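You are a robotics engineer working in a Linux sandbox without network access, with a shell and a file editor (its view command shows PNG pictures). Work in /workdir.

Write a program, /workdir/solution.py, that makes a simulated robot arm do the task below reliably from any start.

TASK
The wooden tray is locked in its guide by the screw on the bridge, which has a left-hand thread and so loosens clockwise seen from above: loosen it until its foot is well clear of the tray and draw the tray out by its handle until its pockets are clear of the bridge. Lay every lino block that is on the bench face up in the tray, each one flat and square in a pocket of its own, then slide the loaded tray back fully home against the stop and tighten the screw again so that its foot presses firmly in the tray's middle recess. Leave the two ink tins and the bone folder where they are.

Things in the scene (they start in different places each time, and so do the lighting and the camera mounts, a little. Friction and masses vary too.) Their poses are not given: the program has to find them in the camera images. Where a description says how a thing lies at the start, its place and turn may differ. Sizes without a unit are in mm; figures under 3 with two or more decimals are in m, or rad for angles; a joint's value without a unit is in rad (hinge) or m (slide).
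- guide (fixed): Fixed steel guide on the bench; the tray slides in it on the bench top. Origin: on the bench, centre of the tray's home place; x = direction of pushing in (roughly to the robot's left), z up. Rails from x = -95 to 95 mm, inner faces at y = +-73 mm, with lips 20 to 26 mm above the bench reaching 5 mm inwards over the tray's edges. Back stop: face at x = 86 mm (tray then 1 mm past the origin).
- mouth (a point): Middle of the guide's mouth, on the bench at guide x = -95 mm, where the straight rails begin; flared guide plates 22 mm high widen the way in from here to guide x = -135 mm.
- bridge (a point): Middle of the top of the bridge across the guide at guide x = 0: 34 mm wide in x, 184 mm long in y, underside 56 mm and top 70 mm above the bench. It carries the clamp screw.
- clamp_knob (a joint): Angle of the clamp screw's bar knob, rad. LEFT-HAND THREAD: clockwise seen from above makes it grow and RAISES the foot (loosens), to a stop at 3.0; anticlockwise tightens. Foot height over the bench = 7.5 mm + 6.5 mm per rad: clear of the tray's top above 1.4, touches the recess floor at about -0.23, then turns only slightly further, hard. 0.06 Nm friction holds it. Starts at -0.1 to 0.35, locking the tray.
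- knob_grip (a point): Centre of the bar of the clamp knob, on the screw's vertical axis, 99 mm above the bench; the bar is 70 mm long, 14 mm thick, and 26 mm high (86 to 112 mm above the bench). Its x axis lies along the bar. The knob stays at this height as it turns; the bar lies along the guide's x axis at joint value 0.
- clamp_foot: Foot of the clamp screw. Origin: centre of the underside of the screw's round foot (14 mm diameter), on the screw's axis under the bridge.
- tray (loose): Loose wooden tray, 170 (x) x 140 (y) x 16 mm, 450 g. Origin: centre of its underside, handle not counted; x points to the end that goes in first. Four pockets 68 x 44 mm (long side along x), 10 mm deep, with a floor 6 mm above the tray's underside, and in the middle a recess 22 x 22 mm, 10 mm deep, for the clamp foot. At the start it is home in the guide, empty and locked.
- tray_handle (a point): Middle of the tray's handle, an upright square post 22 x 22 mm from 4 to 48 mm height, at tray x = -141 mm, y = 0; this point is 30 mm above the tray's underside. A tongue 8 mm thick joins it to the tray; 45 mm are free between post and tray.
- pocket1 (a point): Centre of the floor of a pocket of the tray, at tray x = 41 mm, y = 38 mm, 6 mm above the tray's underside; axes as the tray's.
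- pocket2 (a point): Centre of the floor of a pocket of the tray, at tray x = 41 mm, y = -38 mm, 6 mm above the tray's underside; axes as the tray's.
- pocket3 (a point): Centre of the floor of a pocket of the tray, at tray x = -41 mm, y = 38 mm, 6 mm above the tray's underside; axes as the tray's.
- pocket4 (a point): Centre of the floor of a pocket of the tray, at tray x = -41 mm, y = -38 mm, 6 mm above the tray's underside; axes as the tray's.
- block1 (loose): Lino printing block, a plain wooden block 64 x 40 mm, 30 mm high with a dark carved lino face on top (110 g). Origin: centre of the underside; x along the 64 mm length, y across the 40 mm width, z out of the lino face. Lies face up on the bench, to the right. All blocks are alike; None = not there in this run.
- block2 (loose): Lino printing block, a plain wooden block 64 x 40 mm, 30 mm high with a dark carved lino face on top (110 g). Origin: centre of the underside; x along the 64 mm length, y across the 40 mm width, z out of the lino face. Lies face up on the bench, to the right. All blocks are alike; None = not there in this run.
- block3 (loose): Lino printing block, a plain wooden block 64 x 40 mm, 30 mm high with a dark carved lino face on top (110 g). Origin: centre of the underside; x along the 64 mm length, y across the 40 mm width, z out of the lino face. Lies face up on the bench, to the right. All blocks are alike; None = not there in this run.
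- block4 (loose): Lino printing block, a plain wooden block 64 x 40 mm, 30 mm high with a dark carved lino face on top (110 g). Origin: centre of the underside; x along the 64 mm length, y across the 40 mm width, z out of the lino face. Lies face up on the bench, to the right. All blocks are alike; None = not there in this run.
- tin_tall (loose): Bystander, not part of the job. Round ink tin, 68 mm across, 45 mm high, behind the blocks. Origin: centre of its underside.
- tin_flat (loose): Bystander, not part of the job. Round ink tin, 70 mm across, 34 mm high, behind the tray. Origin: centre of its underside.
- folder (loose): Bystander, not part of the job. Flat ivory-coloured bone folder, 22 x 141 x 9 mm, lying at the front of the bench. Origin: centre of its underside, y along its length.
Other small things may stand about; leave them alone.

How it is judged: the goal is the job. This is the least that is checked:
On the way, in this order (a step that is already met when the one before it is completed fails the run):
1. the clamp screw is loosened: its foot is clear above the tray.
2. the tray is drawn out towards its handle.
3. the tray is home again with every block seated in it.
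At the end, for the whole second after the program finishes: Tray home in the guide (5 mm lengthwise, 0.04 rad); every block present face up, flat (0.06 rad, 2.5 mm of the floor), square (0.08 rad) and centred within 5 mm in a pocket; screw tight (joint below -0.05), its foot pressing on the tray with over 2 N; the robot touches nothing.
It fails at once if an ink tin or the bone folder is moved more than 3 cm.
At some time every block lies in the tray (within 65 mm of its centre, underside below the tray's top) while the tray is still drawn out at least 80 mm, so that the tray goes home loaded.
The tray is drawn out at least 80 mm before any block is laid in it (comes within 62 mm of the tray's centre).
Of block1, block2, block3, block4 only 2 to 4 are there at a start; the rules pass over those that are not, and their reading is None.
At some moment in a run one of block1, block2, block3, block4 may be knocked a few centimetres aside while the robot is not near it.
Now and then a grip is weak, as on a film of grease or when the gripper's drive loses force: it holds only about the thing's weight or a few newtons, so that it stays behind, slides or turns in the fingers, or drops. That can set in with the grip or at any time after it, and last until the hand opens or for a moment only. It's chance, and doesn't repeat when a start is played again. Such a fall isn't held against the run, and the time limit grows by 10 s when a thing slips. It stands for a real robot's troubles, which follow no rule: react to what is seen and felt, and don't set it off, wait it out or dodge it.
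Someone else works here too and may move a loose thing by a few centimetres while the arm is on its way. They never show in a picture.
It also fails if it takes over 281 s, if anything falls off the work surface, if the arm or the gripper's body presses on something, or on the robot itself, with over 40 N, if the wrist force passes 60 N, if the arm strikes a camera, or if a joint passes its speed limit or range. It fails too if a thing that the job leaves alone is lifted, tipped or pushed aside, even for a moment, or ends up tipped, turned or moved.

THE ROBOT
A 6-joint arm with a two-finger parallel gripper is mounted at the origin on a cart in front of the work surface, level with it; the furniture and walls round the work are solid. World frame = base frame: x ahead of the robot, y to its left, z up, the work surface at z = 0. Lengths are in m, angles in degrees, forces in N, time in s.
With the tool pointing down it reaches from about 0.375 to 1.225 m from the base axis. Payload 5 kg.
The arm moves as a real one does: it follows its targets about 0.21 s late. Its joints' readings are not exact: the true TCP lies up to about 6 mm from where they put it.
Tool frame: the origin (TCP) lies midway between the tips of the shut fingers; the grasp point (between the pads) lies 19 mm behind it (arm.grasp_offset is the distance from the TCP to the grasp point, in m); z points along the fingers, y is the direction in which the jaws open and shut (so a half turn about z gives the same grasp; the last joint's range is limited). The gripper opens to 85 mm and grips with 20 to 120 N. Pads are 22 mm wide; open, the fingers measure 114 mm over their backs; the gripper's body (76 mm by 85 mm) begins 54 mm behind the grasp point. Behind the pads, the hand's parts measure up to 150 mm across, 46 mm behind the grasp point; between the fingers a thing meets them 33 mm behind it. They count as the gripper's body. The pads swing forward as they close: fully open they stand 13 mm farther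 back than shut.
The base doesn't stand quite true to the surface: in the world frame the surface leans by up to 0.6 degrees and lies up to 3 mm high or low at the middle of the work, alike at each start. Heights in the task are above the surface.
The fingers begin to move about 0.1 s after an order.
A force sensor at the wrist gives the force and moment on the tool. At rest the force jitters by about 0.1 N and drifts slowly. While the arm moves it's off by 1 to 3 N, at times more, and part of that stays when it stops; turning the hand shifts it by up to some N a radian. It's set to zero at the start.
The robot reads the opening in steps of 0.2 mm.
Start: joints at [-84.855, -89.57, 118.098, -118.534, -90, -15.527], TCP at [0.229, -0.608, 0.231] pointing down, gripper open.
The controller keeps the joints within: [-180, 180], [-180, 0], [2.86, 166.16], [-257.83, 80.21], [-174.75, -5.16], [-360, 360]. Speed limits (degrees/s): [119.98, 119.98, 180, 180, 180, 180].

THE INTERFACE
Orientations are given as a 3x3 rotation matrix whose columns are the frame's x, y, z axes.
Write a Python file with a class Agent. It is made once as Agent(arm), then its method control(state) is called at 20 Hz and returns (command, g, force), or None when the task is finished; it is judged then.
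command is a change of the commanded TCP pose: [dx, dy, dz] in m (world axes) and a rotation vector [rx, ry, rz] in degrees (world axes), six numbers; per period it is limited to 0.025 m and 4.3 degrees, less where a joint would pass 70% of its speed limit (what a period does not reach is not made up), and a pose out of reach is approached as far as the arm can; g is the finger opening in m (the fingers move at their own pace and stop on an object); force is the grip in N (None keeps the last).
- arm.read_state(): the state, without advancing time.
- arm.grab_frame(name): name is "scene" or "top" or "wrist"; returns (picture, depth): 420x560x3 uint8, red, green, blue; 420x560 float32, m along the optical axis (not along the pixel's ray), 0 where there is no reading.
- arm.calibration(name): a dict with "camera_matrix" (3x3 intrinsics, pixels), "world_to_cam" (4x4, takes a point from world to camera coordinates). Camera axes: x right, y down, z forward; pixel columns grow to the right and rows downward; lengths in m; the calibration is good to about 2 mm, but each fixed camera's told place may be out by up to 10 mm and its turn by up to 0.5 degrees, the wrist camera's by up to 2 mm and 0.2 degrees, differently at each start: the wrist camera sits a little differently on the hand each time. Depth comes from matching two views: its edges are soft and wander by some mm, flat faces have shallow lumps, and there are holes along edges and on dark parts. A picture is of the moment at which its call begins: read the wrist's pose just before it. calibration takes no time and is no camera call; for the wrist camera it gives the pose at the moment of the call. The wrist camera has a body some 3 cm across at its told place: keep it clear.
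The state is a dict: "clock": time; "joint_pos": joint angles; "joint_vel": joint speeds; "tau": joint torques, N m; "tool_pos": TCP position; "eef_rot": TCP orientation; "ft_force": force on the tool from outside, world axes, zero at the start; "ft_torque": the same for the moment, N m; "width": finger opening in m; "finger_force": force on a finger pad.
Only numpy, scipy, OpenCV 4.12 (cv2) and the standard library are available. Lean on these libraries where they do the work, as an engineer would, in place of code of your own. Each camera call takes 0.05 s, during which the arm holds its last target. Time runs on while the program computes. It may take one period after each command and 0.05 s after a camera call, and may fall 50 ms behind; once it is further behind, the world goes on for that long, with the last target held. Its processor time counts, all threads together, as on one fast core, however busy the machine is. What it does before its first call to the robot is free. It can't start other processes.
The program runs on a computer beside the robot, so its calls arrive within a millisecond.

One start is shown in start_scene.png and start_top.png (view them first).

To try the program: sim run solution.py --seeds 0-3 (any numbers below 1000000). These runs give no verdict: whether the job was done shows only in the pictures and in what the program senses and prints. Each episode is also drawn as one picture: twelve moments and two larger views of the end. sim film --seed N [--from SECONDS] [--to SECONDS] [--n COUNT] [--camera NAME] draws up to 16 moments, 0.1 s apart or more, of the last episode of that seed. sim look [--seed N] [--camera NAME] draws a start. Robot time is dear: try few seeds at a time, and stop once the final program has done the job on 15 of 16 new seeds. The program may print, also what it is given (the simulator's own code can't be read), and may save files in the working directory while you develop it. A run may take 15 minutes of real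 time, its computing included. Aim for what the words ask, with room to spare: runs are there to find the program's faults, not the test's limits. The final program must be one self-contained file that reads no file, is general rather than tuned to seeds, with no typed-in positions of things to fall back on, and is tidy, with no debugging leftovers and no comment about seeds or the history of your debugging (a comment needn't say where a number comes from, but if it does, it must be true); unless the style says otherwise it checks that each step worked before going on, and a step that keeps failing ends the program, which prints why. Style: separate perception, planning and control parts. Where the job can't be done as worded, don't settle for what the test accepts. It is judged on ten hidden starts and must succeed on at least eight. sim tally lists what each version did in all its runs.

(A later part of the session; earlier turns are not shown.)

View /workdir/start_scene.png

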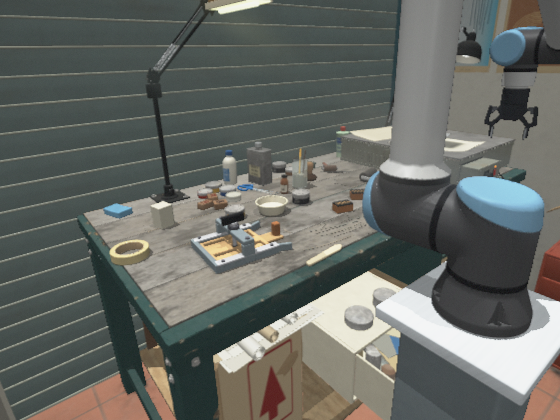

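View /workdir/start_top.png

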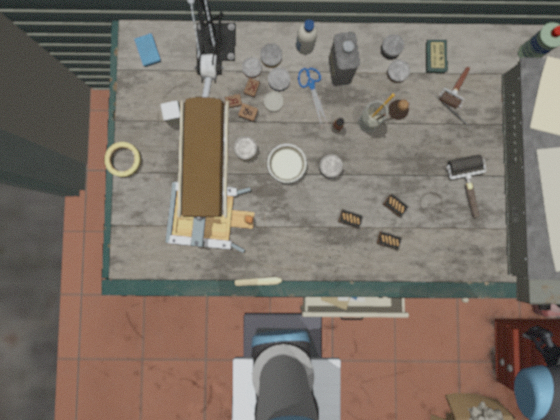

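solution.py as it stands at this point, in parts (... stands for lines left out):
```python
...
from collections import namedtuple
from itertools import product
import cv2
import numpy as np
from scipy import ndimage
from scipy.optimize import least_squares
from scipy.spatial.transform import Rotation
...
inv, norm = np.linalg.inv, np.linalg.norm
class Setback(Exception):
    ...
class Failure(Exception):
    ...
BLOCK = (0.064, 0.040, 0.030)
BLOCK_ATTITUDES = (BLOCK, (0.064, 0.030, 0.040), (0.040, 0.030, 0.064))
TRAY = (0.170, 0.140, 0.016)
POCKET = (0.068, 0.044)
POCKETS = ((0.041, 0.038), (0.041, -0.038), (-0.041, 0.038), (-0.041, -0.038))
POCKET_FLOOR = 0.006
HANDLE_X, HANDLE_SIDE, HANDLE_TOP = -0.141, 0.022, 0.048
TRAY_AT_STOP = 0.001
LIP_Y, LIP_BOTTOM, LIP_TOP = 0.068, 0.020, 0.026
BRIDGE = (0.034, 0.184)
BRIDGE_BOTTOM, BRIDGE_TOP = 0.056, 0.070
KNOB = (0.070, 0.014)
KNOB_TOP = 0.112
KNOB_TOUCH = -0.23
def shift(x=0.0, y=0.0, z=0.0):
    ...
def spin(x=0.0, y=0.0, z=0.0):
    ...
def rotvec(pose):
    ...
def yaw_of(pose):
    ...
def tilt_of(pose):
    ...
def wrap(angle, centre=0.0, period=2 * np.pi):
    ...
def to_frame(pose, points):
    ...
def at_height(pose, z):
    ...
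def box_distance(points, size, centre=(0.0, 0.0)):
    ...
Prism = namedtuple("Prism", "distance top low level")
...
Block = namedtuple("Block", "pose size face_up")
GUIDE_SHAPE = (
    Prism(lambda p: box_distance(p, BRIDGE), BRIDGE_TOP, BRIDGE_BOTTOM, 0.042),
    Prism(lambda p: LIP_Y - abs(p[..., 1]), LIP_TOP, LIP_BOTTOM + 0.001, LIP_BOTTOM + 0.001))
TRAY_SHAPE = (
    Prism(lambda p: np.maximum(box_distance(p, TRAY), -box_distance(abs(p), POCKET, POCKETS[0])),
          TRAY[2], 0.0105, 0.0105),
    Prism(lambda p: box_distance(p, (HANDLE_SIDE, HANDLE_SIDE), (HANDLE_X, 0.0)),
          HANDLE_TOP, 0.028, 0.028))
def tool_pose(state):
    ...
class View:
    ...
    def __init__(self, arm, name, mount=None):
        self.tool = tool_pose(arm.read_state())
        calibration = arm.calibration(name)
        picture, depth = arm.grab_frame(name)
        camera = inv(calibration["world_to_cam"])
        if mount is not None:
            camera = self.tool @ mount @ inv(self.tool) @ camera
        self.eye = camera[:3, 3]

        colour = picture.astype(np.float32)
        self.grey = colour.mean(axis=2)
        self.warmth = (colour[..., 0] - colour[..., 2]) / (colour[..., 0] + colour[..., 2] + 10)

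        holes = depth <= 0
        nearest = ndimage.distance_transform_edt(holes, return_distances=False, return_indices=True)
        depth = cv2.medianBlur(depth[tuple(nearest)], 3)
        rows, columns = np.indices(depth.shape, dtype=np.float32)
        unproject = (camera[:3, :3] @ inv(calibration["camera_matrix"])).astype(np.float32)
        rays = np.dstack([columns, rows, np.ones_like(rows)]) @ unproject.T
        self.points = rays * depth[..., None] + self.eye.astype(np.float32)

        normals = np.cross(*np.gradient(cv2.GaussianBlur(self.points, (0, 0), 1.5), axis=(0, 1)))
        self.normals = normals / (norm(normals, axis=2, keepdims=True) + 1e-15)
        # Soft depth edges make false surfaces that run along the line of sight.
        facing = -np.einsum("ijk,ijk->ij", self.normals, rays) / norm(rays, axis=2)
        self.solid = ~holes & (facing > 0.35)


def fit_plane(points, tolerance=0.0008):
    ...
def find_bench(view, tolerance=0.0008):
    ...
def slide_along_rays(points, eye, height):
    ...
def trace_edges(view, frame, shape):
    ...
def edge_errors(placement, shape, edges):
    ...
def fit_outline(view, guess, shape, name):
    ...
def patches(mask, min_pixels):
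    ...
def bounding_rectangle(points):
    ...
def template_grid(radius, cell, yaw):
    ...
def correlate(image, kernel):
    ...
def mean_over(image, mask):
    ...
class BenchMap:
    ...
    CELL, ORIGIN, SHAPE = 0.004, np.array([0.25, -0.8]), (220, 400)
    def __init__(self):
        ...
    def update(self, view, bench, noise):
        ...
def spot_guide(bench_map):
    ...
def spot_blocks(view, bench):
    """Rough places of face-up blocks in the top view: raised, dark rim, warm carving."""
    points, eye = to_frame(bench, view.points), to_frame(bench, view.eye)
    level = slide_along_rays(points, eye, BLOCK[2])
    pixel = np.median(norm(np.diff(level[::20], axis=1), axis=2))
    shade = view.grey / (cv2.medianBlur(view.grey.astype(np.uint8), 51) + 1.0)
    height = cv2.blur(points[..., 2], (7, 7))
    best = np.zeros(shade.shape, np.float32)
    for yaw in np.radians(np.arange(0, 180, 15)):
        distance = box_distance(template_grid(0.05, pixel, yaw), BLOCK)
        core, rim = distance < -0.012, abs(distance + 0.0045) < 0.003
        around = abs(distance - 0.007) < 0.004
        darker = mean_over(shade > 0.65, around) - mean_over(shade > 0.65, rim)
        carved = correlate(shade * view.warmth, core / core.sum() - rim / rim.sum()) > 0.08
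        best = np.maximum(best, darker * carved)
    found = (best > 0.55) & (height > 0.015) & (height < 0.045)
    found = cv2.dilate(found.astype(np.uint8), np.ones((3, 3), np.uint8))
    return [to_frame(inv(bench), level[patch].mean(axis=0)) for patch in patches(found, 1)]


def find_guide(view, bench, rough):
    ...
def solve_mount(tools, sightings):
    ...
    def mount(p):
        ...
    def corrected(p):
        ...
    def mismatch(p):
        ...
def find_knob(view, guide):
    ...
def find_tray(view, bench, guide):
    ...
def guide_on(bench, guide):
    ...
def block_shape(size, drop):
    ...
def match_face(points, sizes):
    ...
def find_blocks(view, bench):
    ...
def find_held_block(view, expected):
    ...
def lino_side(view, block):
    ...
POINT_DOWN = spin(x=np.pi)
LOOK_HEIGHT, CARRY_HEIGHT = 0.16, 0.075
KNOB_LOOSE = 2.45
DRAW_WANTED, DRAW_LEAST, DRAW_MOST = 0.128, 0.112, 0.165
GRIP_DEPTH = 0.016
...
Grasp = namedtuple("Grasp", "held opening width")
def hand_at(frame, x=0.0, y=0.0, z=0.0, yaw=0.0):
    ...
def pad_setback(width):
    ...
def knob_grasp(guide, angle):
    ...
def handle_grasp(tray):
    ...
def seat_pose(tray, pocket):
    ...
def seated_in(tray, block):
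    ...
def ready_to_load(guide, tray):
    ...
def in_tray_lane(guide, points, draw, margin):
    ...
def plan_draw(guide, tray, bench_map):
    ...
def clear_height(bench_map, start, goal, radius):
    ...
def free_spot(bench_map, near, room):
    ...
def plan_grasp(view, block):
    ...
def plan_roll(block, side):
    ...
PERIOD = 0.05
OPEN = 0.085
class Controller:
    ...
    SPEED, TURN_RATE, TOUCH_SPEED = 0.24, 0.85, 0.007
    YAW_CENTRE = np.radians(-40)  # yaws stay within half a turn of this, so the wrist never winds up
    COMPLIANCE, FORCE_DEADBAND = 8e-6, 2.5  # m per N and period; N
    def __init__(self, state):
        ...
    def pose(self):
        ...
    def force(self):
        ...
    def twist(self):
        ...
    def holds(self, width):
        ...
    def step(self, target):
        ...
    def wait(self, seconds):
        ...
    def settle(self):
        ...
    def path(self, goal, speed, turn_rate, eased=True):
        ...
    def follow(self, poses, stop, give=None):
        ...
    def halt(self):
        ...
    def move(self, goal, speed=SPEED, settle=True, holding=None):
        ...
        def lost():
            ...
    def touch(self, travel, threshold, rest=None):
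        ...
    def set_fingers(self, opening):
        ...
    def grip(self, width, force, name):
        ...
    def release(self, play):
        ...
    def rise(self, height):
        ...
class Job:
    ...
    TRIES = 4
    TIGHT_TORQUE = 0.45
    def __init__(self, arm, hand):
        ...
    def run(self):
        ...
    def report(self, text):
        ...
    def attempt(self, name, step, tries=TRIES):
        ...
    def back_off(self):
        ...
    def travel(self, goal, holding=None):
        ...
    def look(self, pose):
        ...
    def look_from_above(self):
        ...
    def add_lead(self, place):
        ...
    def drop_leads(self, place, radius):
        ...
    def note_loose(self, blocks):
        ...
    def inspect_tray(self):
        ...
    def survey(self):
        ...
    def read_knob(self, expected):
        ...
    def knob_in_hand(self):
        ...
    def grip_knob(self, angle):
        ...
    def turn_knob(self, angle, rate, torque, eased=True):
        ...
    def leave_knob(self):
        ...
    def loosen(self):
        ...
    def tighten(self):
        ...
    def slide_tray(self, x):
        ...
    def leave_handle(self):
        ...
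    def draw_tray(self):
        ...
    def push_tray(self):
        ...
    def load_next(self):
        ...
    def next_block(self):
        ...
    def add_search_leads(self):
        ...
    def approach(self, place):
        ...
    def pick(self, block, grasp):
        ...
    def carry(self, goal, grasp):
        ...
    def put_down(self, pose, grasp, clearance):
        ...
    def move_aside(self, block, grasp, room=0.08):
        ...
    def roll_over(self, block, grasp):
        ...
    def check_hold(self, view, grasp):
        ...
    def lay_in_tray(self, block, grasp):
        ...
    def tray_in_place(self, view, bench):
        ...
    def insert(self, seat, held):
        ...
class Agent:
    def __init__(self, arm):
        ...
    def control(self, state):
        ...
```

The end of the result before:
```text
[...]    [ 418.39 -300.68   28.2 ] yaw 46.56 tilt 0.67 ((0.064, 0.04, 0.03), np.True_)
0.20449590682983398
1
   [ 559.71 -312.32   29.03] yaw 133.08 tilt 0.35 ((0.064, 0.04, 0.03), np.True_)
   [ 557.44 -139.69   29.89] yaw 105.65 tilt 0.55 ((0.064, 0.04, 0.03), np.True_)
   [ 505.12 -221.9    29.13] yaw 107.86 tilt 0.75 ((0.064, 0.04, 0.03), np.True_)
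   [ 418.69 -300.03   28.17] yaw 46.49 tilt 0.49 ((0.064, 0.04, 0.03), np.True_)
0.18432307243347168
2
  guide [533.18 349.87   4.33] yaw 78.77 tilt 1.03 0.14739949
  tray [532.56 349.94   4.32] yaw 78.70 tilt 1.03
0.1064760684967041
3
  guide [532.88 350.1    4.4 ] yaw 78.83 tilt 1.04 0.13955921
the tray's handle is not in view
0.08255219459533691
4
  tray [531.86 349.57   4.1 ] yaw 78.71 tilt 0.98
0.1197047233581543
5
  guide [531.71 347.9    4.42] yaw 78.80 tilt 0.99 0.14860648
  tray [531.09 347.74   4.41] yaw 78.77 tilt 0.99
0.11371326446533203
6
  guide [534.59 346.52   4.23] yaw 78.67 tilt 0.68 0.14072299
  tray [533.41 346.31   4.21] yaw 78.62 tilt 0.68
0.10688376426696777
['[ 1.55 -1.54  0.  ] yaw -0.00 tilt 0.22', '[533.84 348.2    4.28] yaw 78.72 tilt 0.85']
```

```bash
cd /workdir; cat > t1.py <<'E'
import cv2,numpy as np,pickle
from solution import *
ims=[cv2.imread(f)[...,::-1] for f in ['start_top.png']+[f'pics/look_{i}.png' for i in(1,2,3,4)]]+[pickle.load(open(f,'rb'))[1]['top'][1] for f in('d/s_277.801.pkl','d/p0.pkl')]
for im in ims:
    c=im.astype('f4');grey=c.mean(2);w=(c[...,0]-c[...,2])/(c[...,0]+c[...,2]+10)
    shade=grey/(cv2.medianBlur(grey.astype('u1'),51)+1.);F=[]
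    for yaw in np.radians(np.arange(0,180,15)):
        d=box_distance(template_grid(.05,.00295,yaw),BLOCK);core,rim,ar=d<-.012,abs(d+.0045)<.003,abs(d-.007)<.004
        F.append([mean_over(shade>.65,ar)-mean_over(shade>.65,rim),correlate(shade*w,core/core.sum()-rim/rim.sum()),mean_over(shade,rim),mean_over((c[...,0]-c[...,1])/(grey+1),core),mean_over(shade,ar)])
    F=np.array(F);b=F[:,0].max(0);k=F[:,0].argmax(0);print()
    for p in patches((b>.45),1):
        v,u=np.unravel_index((b*p).argmax(),b.shape)
        if F[k[v,u],1,v,u]>.04 and v<300:print(u,v,F[k[v,u],:,v,u].round(2))
E
python3 t1.py
```

```text

388 240 [0.88 0.13 0.53 0.21 0.96]
395 205 [0.81 0.11 0.55 0.2  0.99]
350 218 [0.86 0.14 0.54 0.2  0.99]
436 66 [0.62 0.08 0.63 0.01 0.94]
432 62 [0.5  0.05 0.69 0.01 0.9 ]
391 202 [0.46 0.09 0.68 0.18 0.94]
399 208 [0.45 0.12 0.68 0.19 0.94]
394 242 [0.46 0.1  0.69 0.19 0.92]

368 273 [0.83 0.18 0.45 0.29 0.84]
338 189 [0.87 0.16 0.47 0.29 0.97]
406 199 [0.84 0.15 0.48 0.28 0.95]
418 270 [0.7  0.2  0.5  0.29 0.83]
432 55 [0.53 0.12 0.66 0.04 0.93]
428 52 [0.48 0.07 0.73 0.02 0.91]

168 16 [ 0.66  0.05  0.61 -0.03  0.97]
397 234 [0.87 0.14 0.45 0.28 0.94]
342 192 [0.95 0.14 0.43 0.28 0.96]
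374 209 [0.87 0.17 0.47 0.28 1.02]
348 274 [0.77 0.19 0.45 0.28 0.84]
285 13 [ 0.5   0.05  0.68 -0.04  0.9 ]
431 59 [0.58 0.12 0.66 0.03 0.94]
427 56 [0.49 0.07 0.74 0.01 0.92]
93 60 [ 0.47  0.05  0.74 -0.03  1.15]

412 256 [0.9  0.13 0.47 0.27 0.99]
337 219 [0.86 0.14 0.5  0.26 0.97]
436 60 [0.58 0.1  0.67 0.01 0.93]
432 57 [ 0.49  0.04  0.74 -0.01  0.92]

343 219 [0.94 0.14 0.42 0.26 1.02]
392 277 [0.92 0.14 0.46 0.26 1.04]
374 198 [0.91 0.13 0.43 0.26 0.99]
430 68 [0.64 0.09 0.58 0.   0.92]
429 48 [0.53 0.1  0.63 0.03 0.95]
426 65 [ 0.5   0.05  0.64 -0.01  0.87]
370 202 [0.46 0.09 0.63 0.22 0.92]

376 229 [0.92 0.14 0.41 0.26 0.96]
352 195 [0.93 0.14 0.39 0.26 0.99]
356 276 [0.89 0.15 0.45 0.26 0.91]
400 254 [0.86 0.14 0.39 0.25 0.96]
427 57 [0.62 0.09 0.6  0.   0.93]
80 41 [ 0.59  0.04  0.71 -0.05  1.11]
80 50 [ 0.54  0.05  0.69 -0.04  1.1 ]
423 54 [ 0.5   0.04  0.67 -0.02  0.89]
394 254 [0.46 0.04 0.63 0.19 0.98]
426 36 [0.5  0.1  0.66 0.03 0.96]
398 258 [0.48 0.05 0.65 0.18 0.99]

337 229 [0.92 0.13 0.49 0.23 0.96]
396 229 [0.92 0.13 0.47 0.24 0.97]
392 277 [0.87 0.14 0.49 0.24 0.98]
365 247 [0.91 0.13 0.48 0.24 0.94]
442 69 [ 0.54  0.07  0.68 -0.02  0.94]
```

```bash
cd /workdir; python3 - <<'E'
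s=open('solution.py').read()
s=s.replace("""        colour = picture.astype(np.float32)
        self.grey = colour.mean(axis=2)
        self.warmth = (colour[..., 0] - colour[..., 2]) / (colour[..., 0] + colour[..., 2] + 10)
""","""        red, green, blue = cv2.split(picture.astype(np.float32))
        self.grey = (red + green + blue) / 3
        self.warmth = (red - blue) / (red + blue + 10)
        self.redness = (red - green) / (self.grey + 1)
""")
s=s.replace("carved = correlate(shade * view.warmth, core / core.sum() - rim / rim.sum()) > 0.08","carved = correlate(shade * view.warmth, core / core.sum() - rim / rim.sum()) > 0.06\n        carved &= mean_over(view.redness, core) > 0.11")
open('solution.py','w').write(s)
E
cat > devtail.py <<'E'

import pickle as _pk, traceback as _tb
_LOG=[];_VIEWS=[]
np.set_printoptions(precision=2,suppress=True,linewidth=170)
def _ps(p): return '%s %s'%(p[:3,3]*1e3,np.degrees(rotvec(p)))
class _Arm:
    def __init__(s,a): s.a=a
    def read_state(s): s.st=s.a.read_state();return s.st
    def calibration(s,n): s.c=s.a.calibration(n);return s.c
    def grab_frame(s,n):
        r=s.a.grab_frame(n);_VIEWS.append((s.st,s.c,*r));return r
_ft,_fh,_to,_si=find_tray,find_held_block,Controller.touch,Job.inspect_tray
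VERB=True
def find_tray(v,b,g):
    r=_ft(v,b,g)
    if VERB:print('   v%d tray'%(len(_VIEWS)-1),_ps(inv(g)@r))
    return r
def find_held_block(v,e):
    r=_fh(v,e)
    if VERB:print('   v%d held'%(len(_VIEWS)-1),_ps(inv(e)@r))
    return r
def _touch(s,t,*a):
    p=s.pose;f=s.force;r=yield from _to(s,t,*a);print('   %.1f touch'%s.state['clock'],r,'%.1f of %.1f'%(norm((s.pose-p)[:3,3])*1e3,norm(t)*1e3),s.force-f);return r
Controller.touch=_touch
_A=Agent
class Agent(_A):
    def __init__(s,arm):
        s.hand=Controller(arm.read_state());s.job=Job(_Arm(arm),s.hand);s.commands=s.job.run()
    def hook(s,st,r): return r
    def control(s,st):
        try: r=super().control(st)
        except Exception: print(_tb.format_exc());r=None
        g=s.commands;n=[]
        while g is not None and hasattr(g,'gi_yieldfrom'): n.append(g.__name__);g=g.gi_yieldfrom
        s.n=n;_LOG.append((st,s.hand.target,n))
        if r is None:
            k='d/r_%.0f_%.0f.pkl'%tuple(s.job.guide[:2,3]*1e3) if s.job.guide is not None else 'd/r_x.pkl';print(k)
            _pk.dump((_LOG,_VIEWS,s.job.mount,s.job.guide,s.job.map.height),open(k,'wb'));return None
        return s.hook(st,r)
E
cat solution.py devtail.py > dev.py; sim run dev.py --seeds 0
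```

```text
seed 0: stopped at 132.76 s: the program stopped with an error, or used up its computing time (132.76 s, 2.46 s of it while the program computed)
  peaks (forces smoothed over 0.04 s; joint_speed as a share of its limit): {'wrist_N': 34.33, 'joint_speed': 0.44}; upsets: ['block1 knocked at 49.5 s']
  printed:
    Traceback (most recent call last):
      File "/workdir/dev.py", line 1191, in control
        _pk.dump((_LOG,_VIEWS,s.job.mount,s.job.guide,s.job.map.height),open(k,'wb'));return None
        ~~~~~~~~^^^^^^^^^^^^^^^^^^^^^^^^^^^^^^^^^^^^^^^^^^^^^^^^^^^^^^^^^^^^^^^^^^^^^
    OSError: [Errno 27] File too large
    [ 19.0 s] screw loosened to 2.45 rad
       v7 tray [-0.6   0.43 -0.06] [-0.    0.03 -0.1 ]
       v9 tray [-0.51  0.78 -0.55] [-0.01  0.16  0.18]
       v10 tray [-127.71    0.09   -0.19] [-0.02  0.25  0.04]
    [ 33.5 s] tray drawn out 128 mm
       v14 held [ 0.04  0.85 -0.42] [-0.16 -0.05 -1.23]
       v15 held [-0.01  0.74 -0.41] [-0.16 -0.11 -0.8 ]
       v15 tray [-127.96    0.44   -0.58] [-0.09  0.33  0.19]
       47.5 touch True 10.0 of 16.0 [-6.57 -2.58 17.99]
       v16 tray [-127.75    0.01   -0.18] [-0.03  0.24  0.07]
    [ 50.3 s] 1 of 4 blocks seated
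       v20 held [-0.38  0.66 -0.54] [-0.15 -0.06 -0.8 ]
       v21 held [-0.61  0.4  -4.18] [-0.05 -0.66 -0.73]
       v21 tray [-127.83    0.16   -0.57] [-0.08  0.33  0.03]
       65.6 touch True 12.5 of 16.0 [-4.86 -1.77 20.45]
       v22 tray [-127.89    0.01   -0.23] [-0.03  0.27  0.03]
    [ 68.3 s] 2 of 4 blocks seated
       v26 held [-0.05  0.58 -6.03] [-0.07 -0.92 -0.75]
       v27 held [-0.2   0.43 -6.05] [-0.13 -0.97 -0.87]
       v27 tray [-127.84    0.12   -0.61] [-0.07  0.35  0.06]
       84.0 touch True 12.3 of 16.0 [-5.16 -0.91 20.  ]
       v28 tray [-127.86   -0.01   -0.2 ] [-0.02  0.25  0.05]
    [ 86.6 s] 3 of 4 blocks seated
       v32 held [-0.14  0.54 -0.4 ] [-0.17  0.02 -1.14]
       v33 held [-0.05  0.59 -0.37] [ 0.02  0.03 -0.7 ]
       v33 tray [-128.01    0.45   -1.49] [-0.35  0.6   0.27]
       102.9 touch True 12.8 of 16.0 [-5.96 -0.54 22.27]
       v34 tray [-127.73    0.09   -0.19] [-0.02  0.25  0.04]
    [105.5 s] 4 of 4 blocks seated
       v35 tray [-127.84    0.08   -0.2 ] [-0.03  0.24  0.07]
       v36 tray [-128.16    0.75   -1.04] [-0.14  0.35  0.53]
       115.2 touch True 4.9 of 12.0 [ -9.39 -18.81  12.97]
       v37 tray [ 0.43 -0.18 -0.06] [-0.    0.03 -0.03]
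    [118.6 s] tray home, 0.6 mm from the stop as seen
    [132.7 s] screw tightened with 0.52 Nm, stays at -0.24 rad
    [132.7 s] job done
    d/r_534_348.pkl
seed 0 drawn, picture: /workdir/pics/film_11_0.png
1 run
```

View /workdir/pics/film_11_0.png

```bash
cd /workdir; ls -la d; wc -l solution.py; df -h . | tail -1; rm d/r_*; python3 - <<'E'
s=open('devtail.py').read()
s=s.replace("_pk.dump((_LOG,_VIEWS,s.job.mount,s.job.guide,s.job.map.height),open(k,'wb'));return None","""_pk.dump((_LOG,len(_VIEWS),s.job.mount,s.job.guide,s.job.map.height),open(k,'wb'))
            for i,v in enumerate(_VIEWS): _pk.dump(v,open(k+'.%d'%i,'wb'))
            return None""")
open('devtail.py','w').write(s)
E
```

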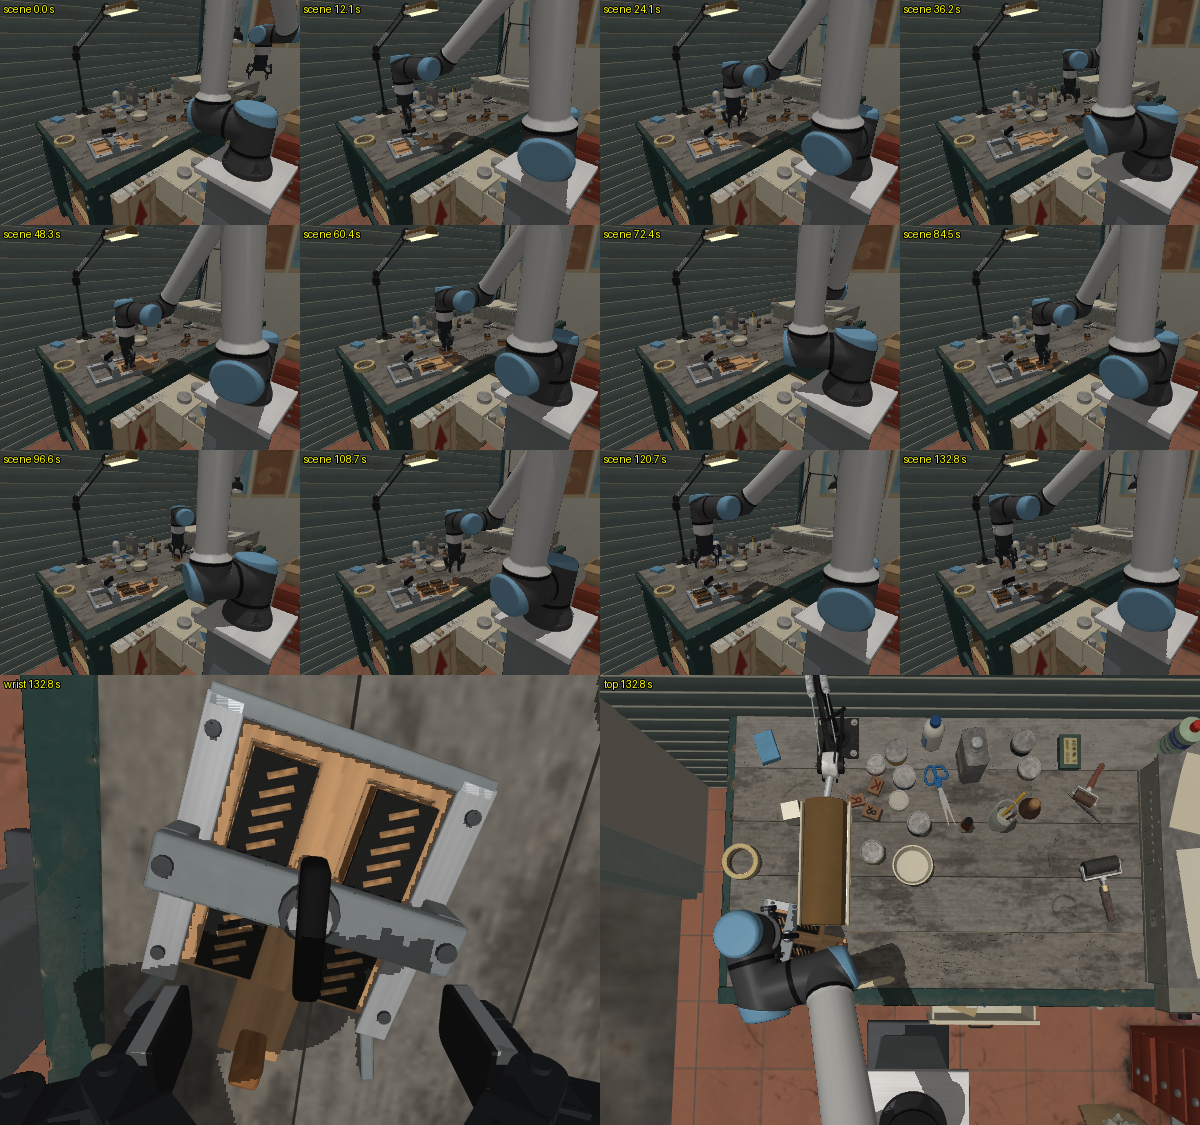

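```text
total 89680
drwxr-xr-x 2 agent agent     4096 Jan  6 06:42 .
drwxr-xr-x 4 agent agent     4096 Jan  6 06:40 ..
-rw-r--r-- 1 agent agent  4941183 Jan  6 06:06 p0.pkl
-rw-r--r-- 1 agent agent 67108864 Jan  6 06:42 r_534_348.pkl
-rw-r--r-- 1 agent agent  4941183 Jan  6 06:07 s_277.801.pkl
-rw-r--r-- 1 agent agent 14825176 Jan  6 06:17 w_1.466.pkl
1153 solution.py
/dev/vda        252G  1.9G   80G   3% /
```

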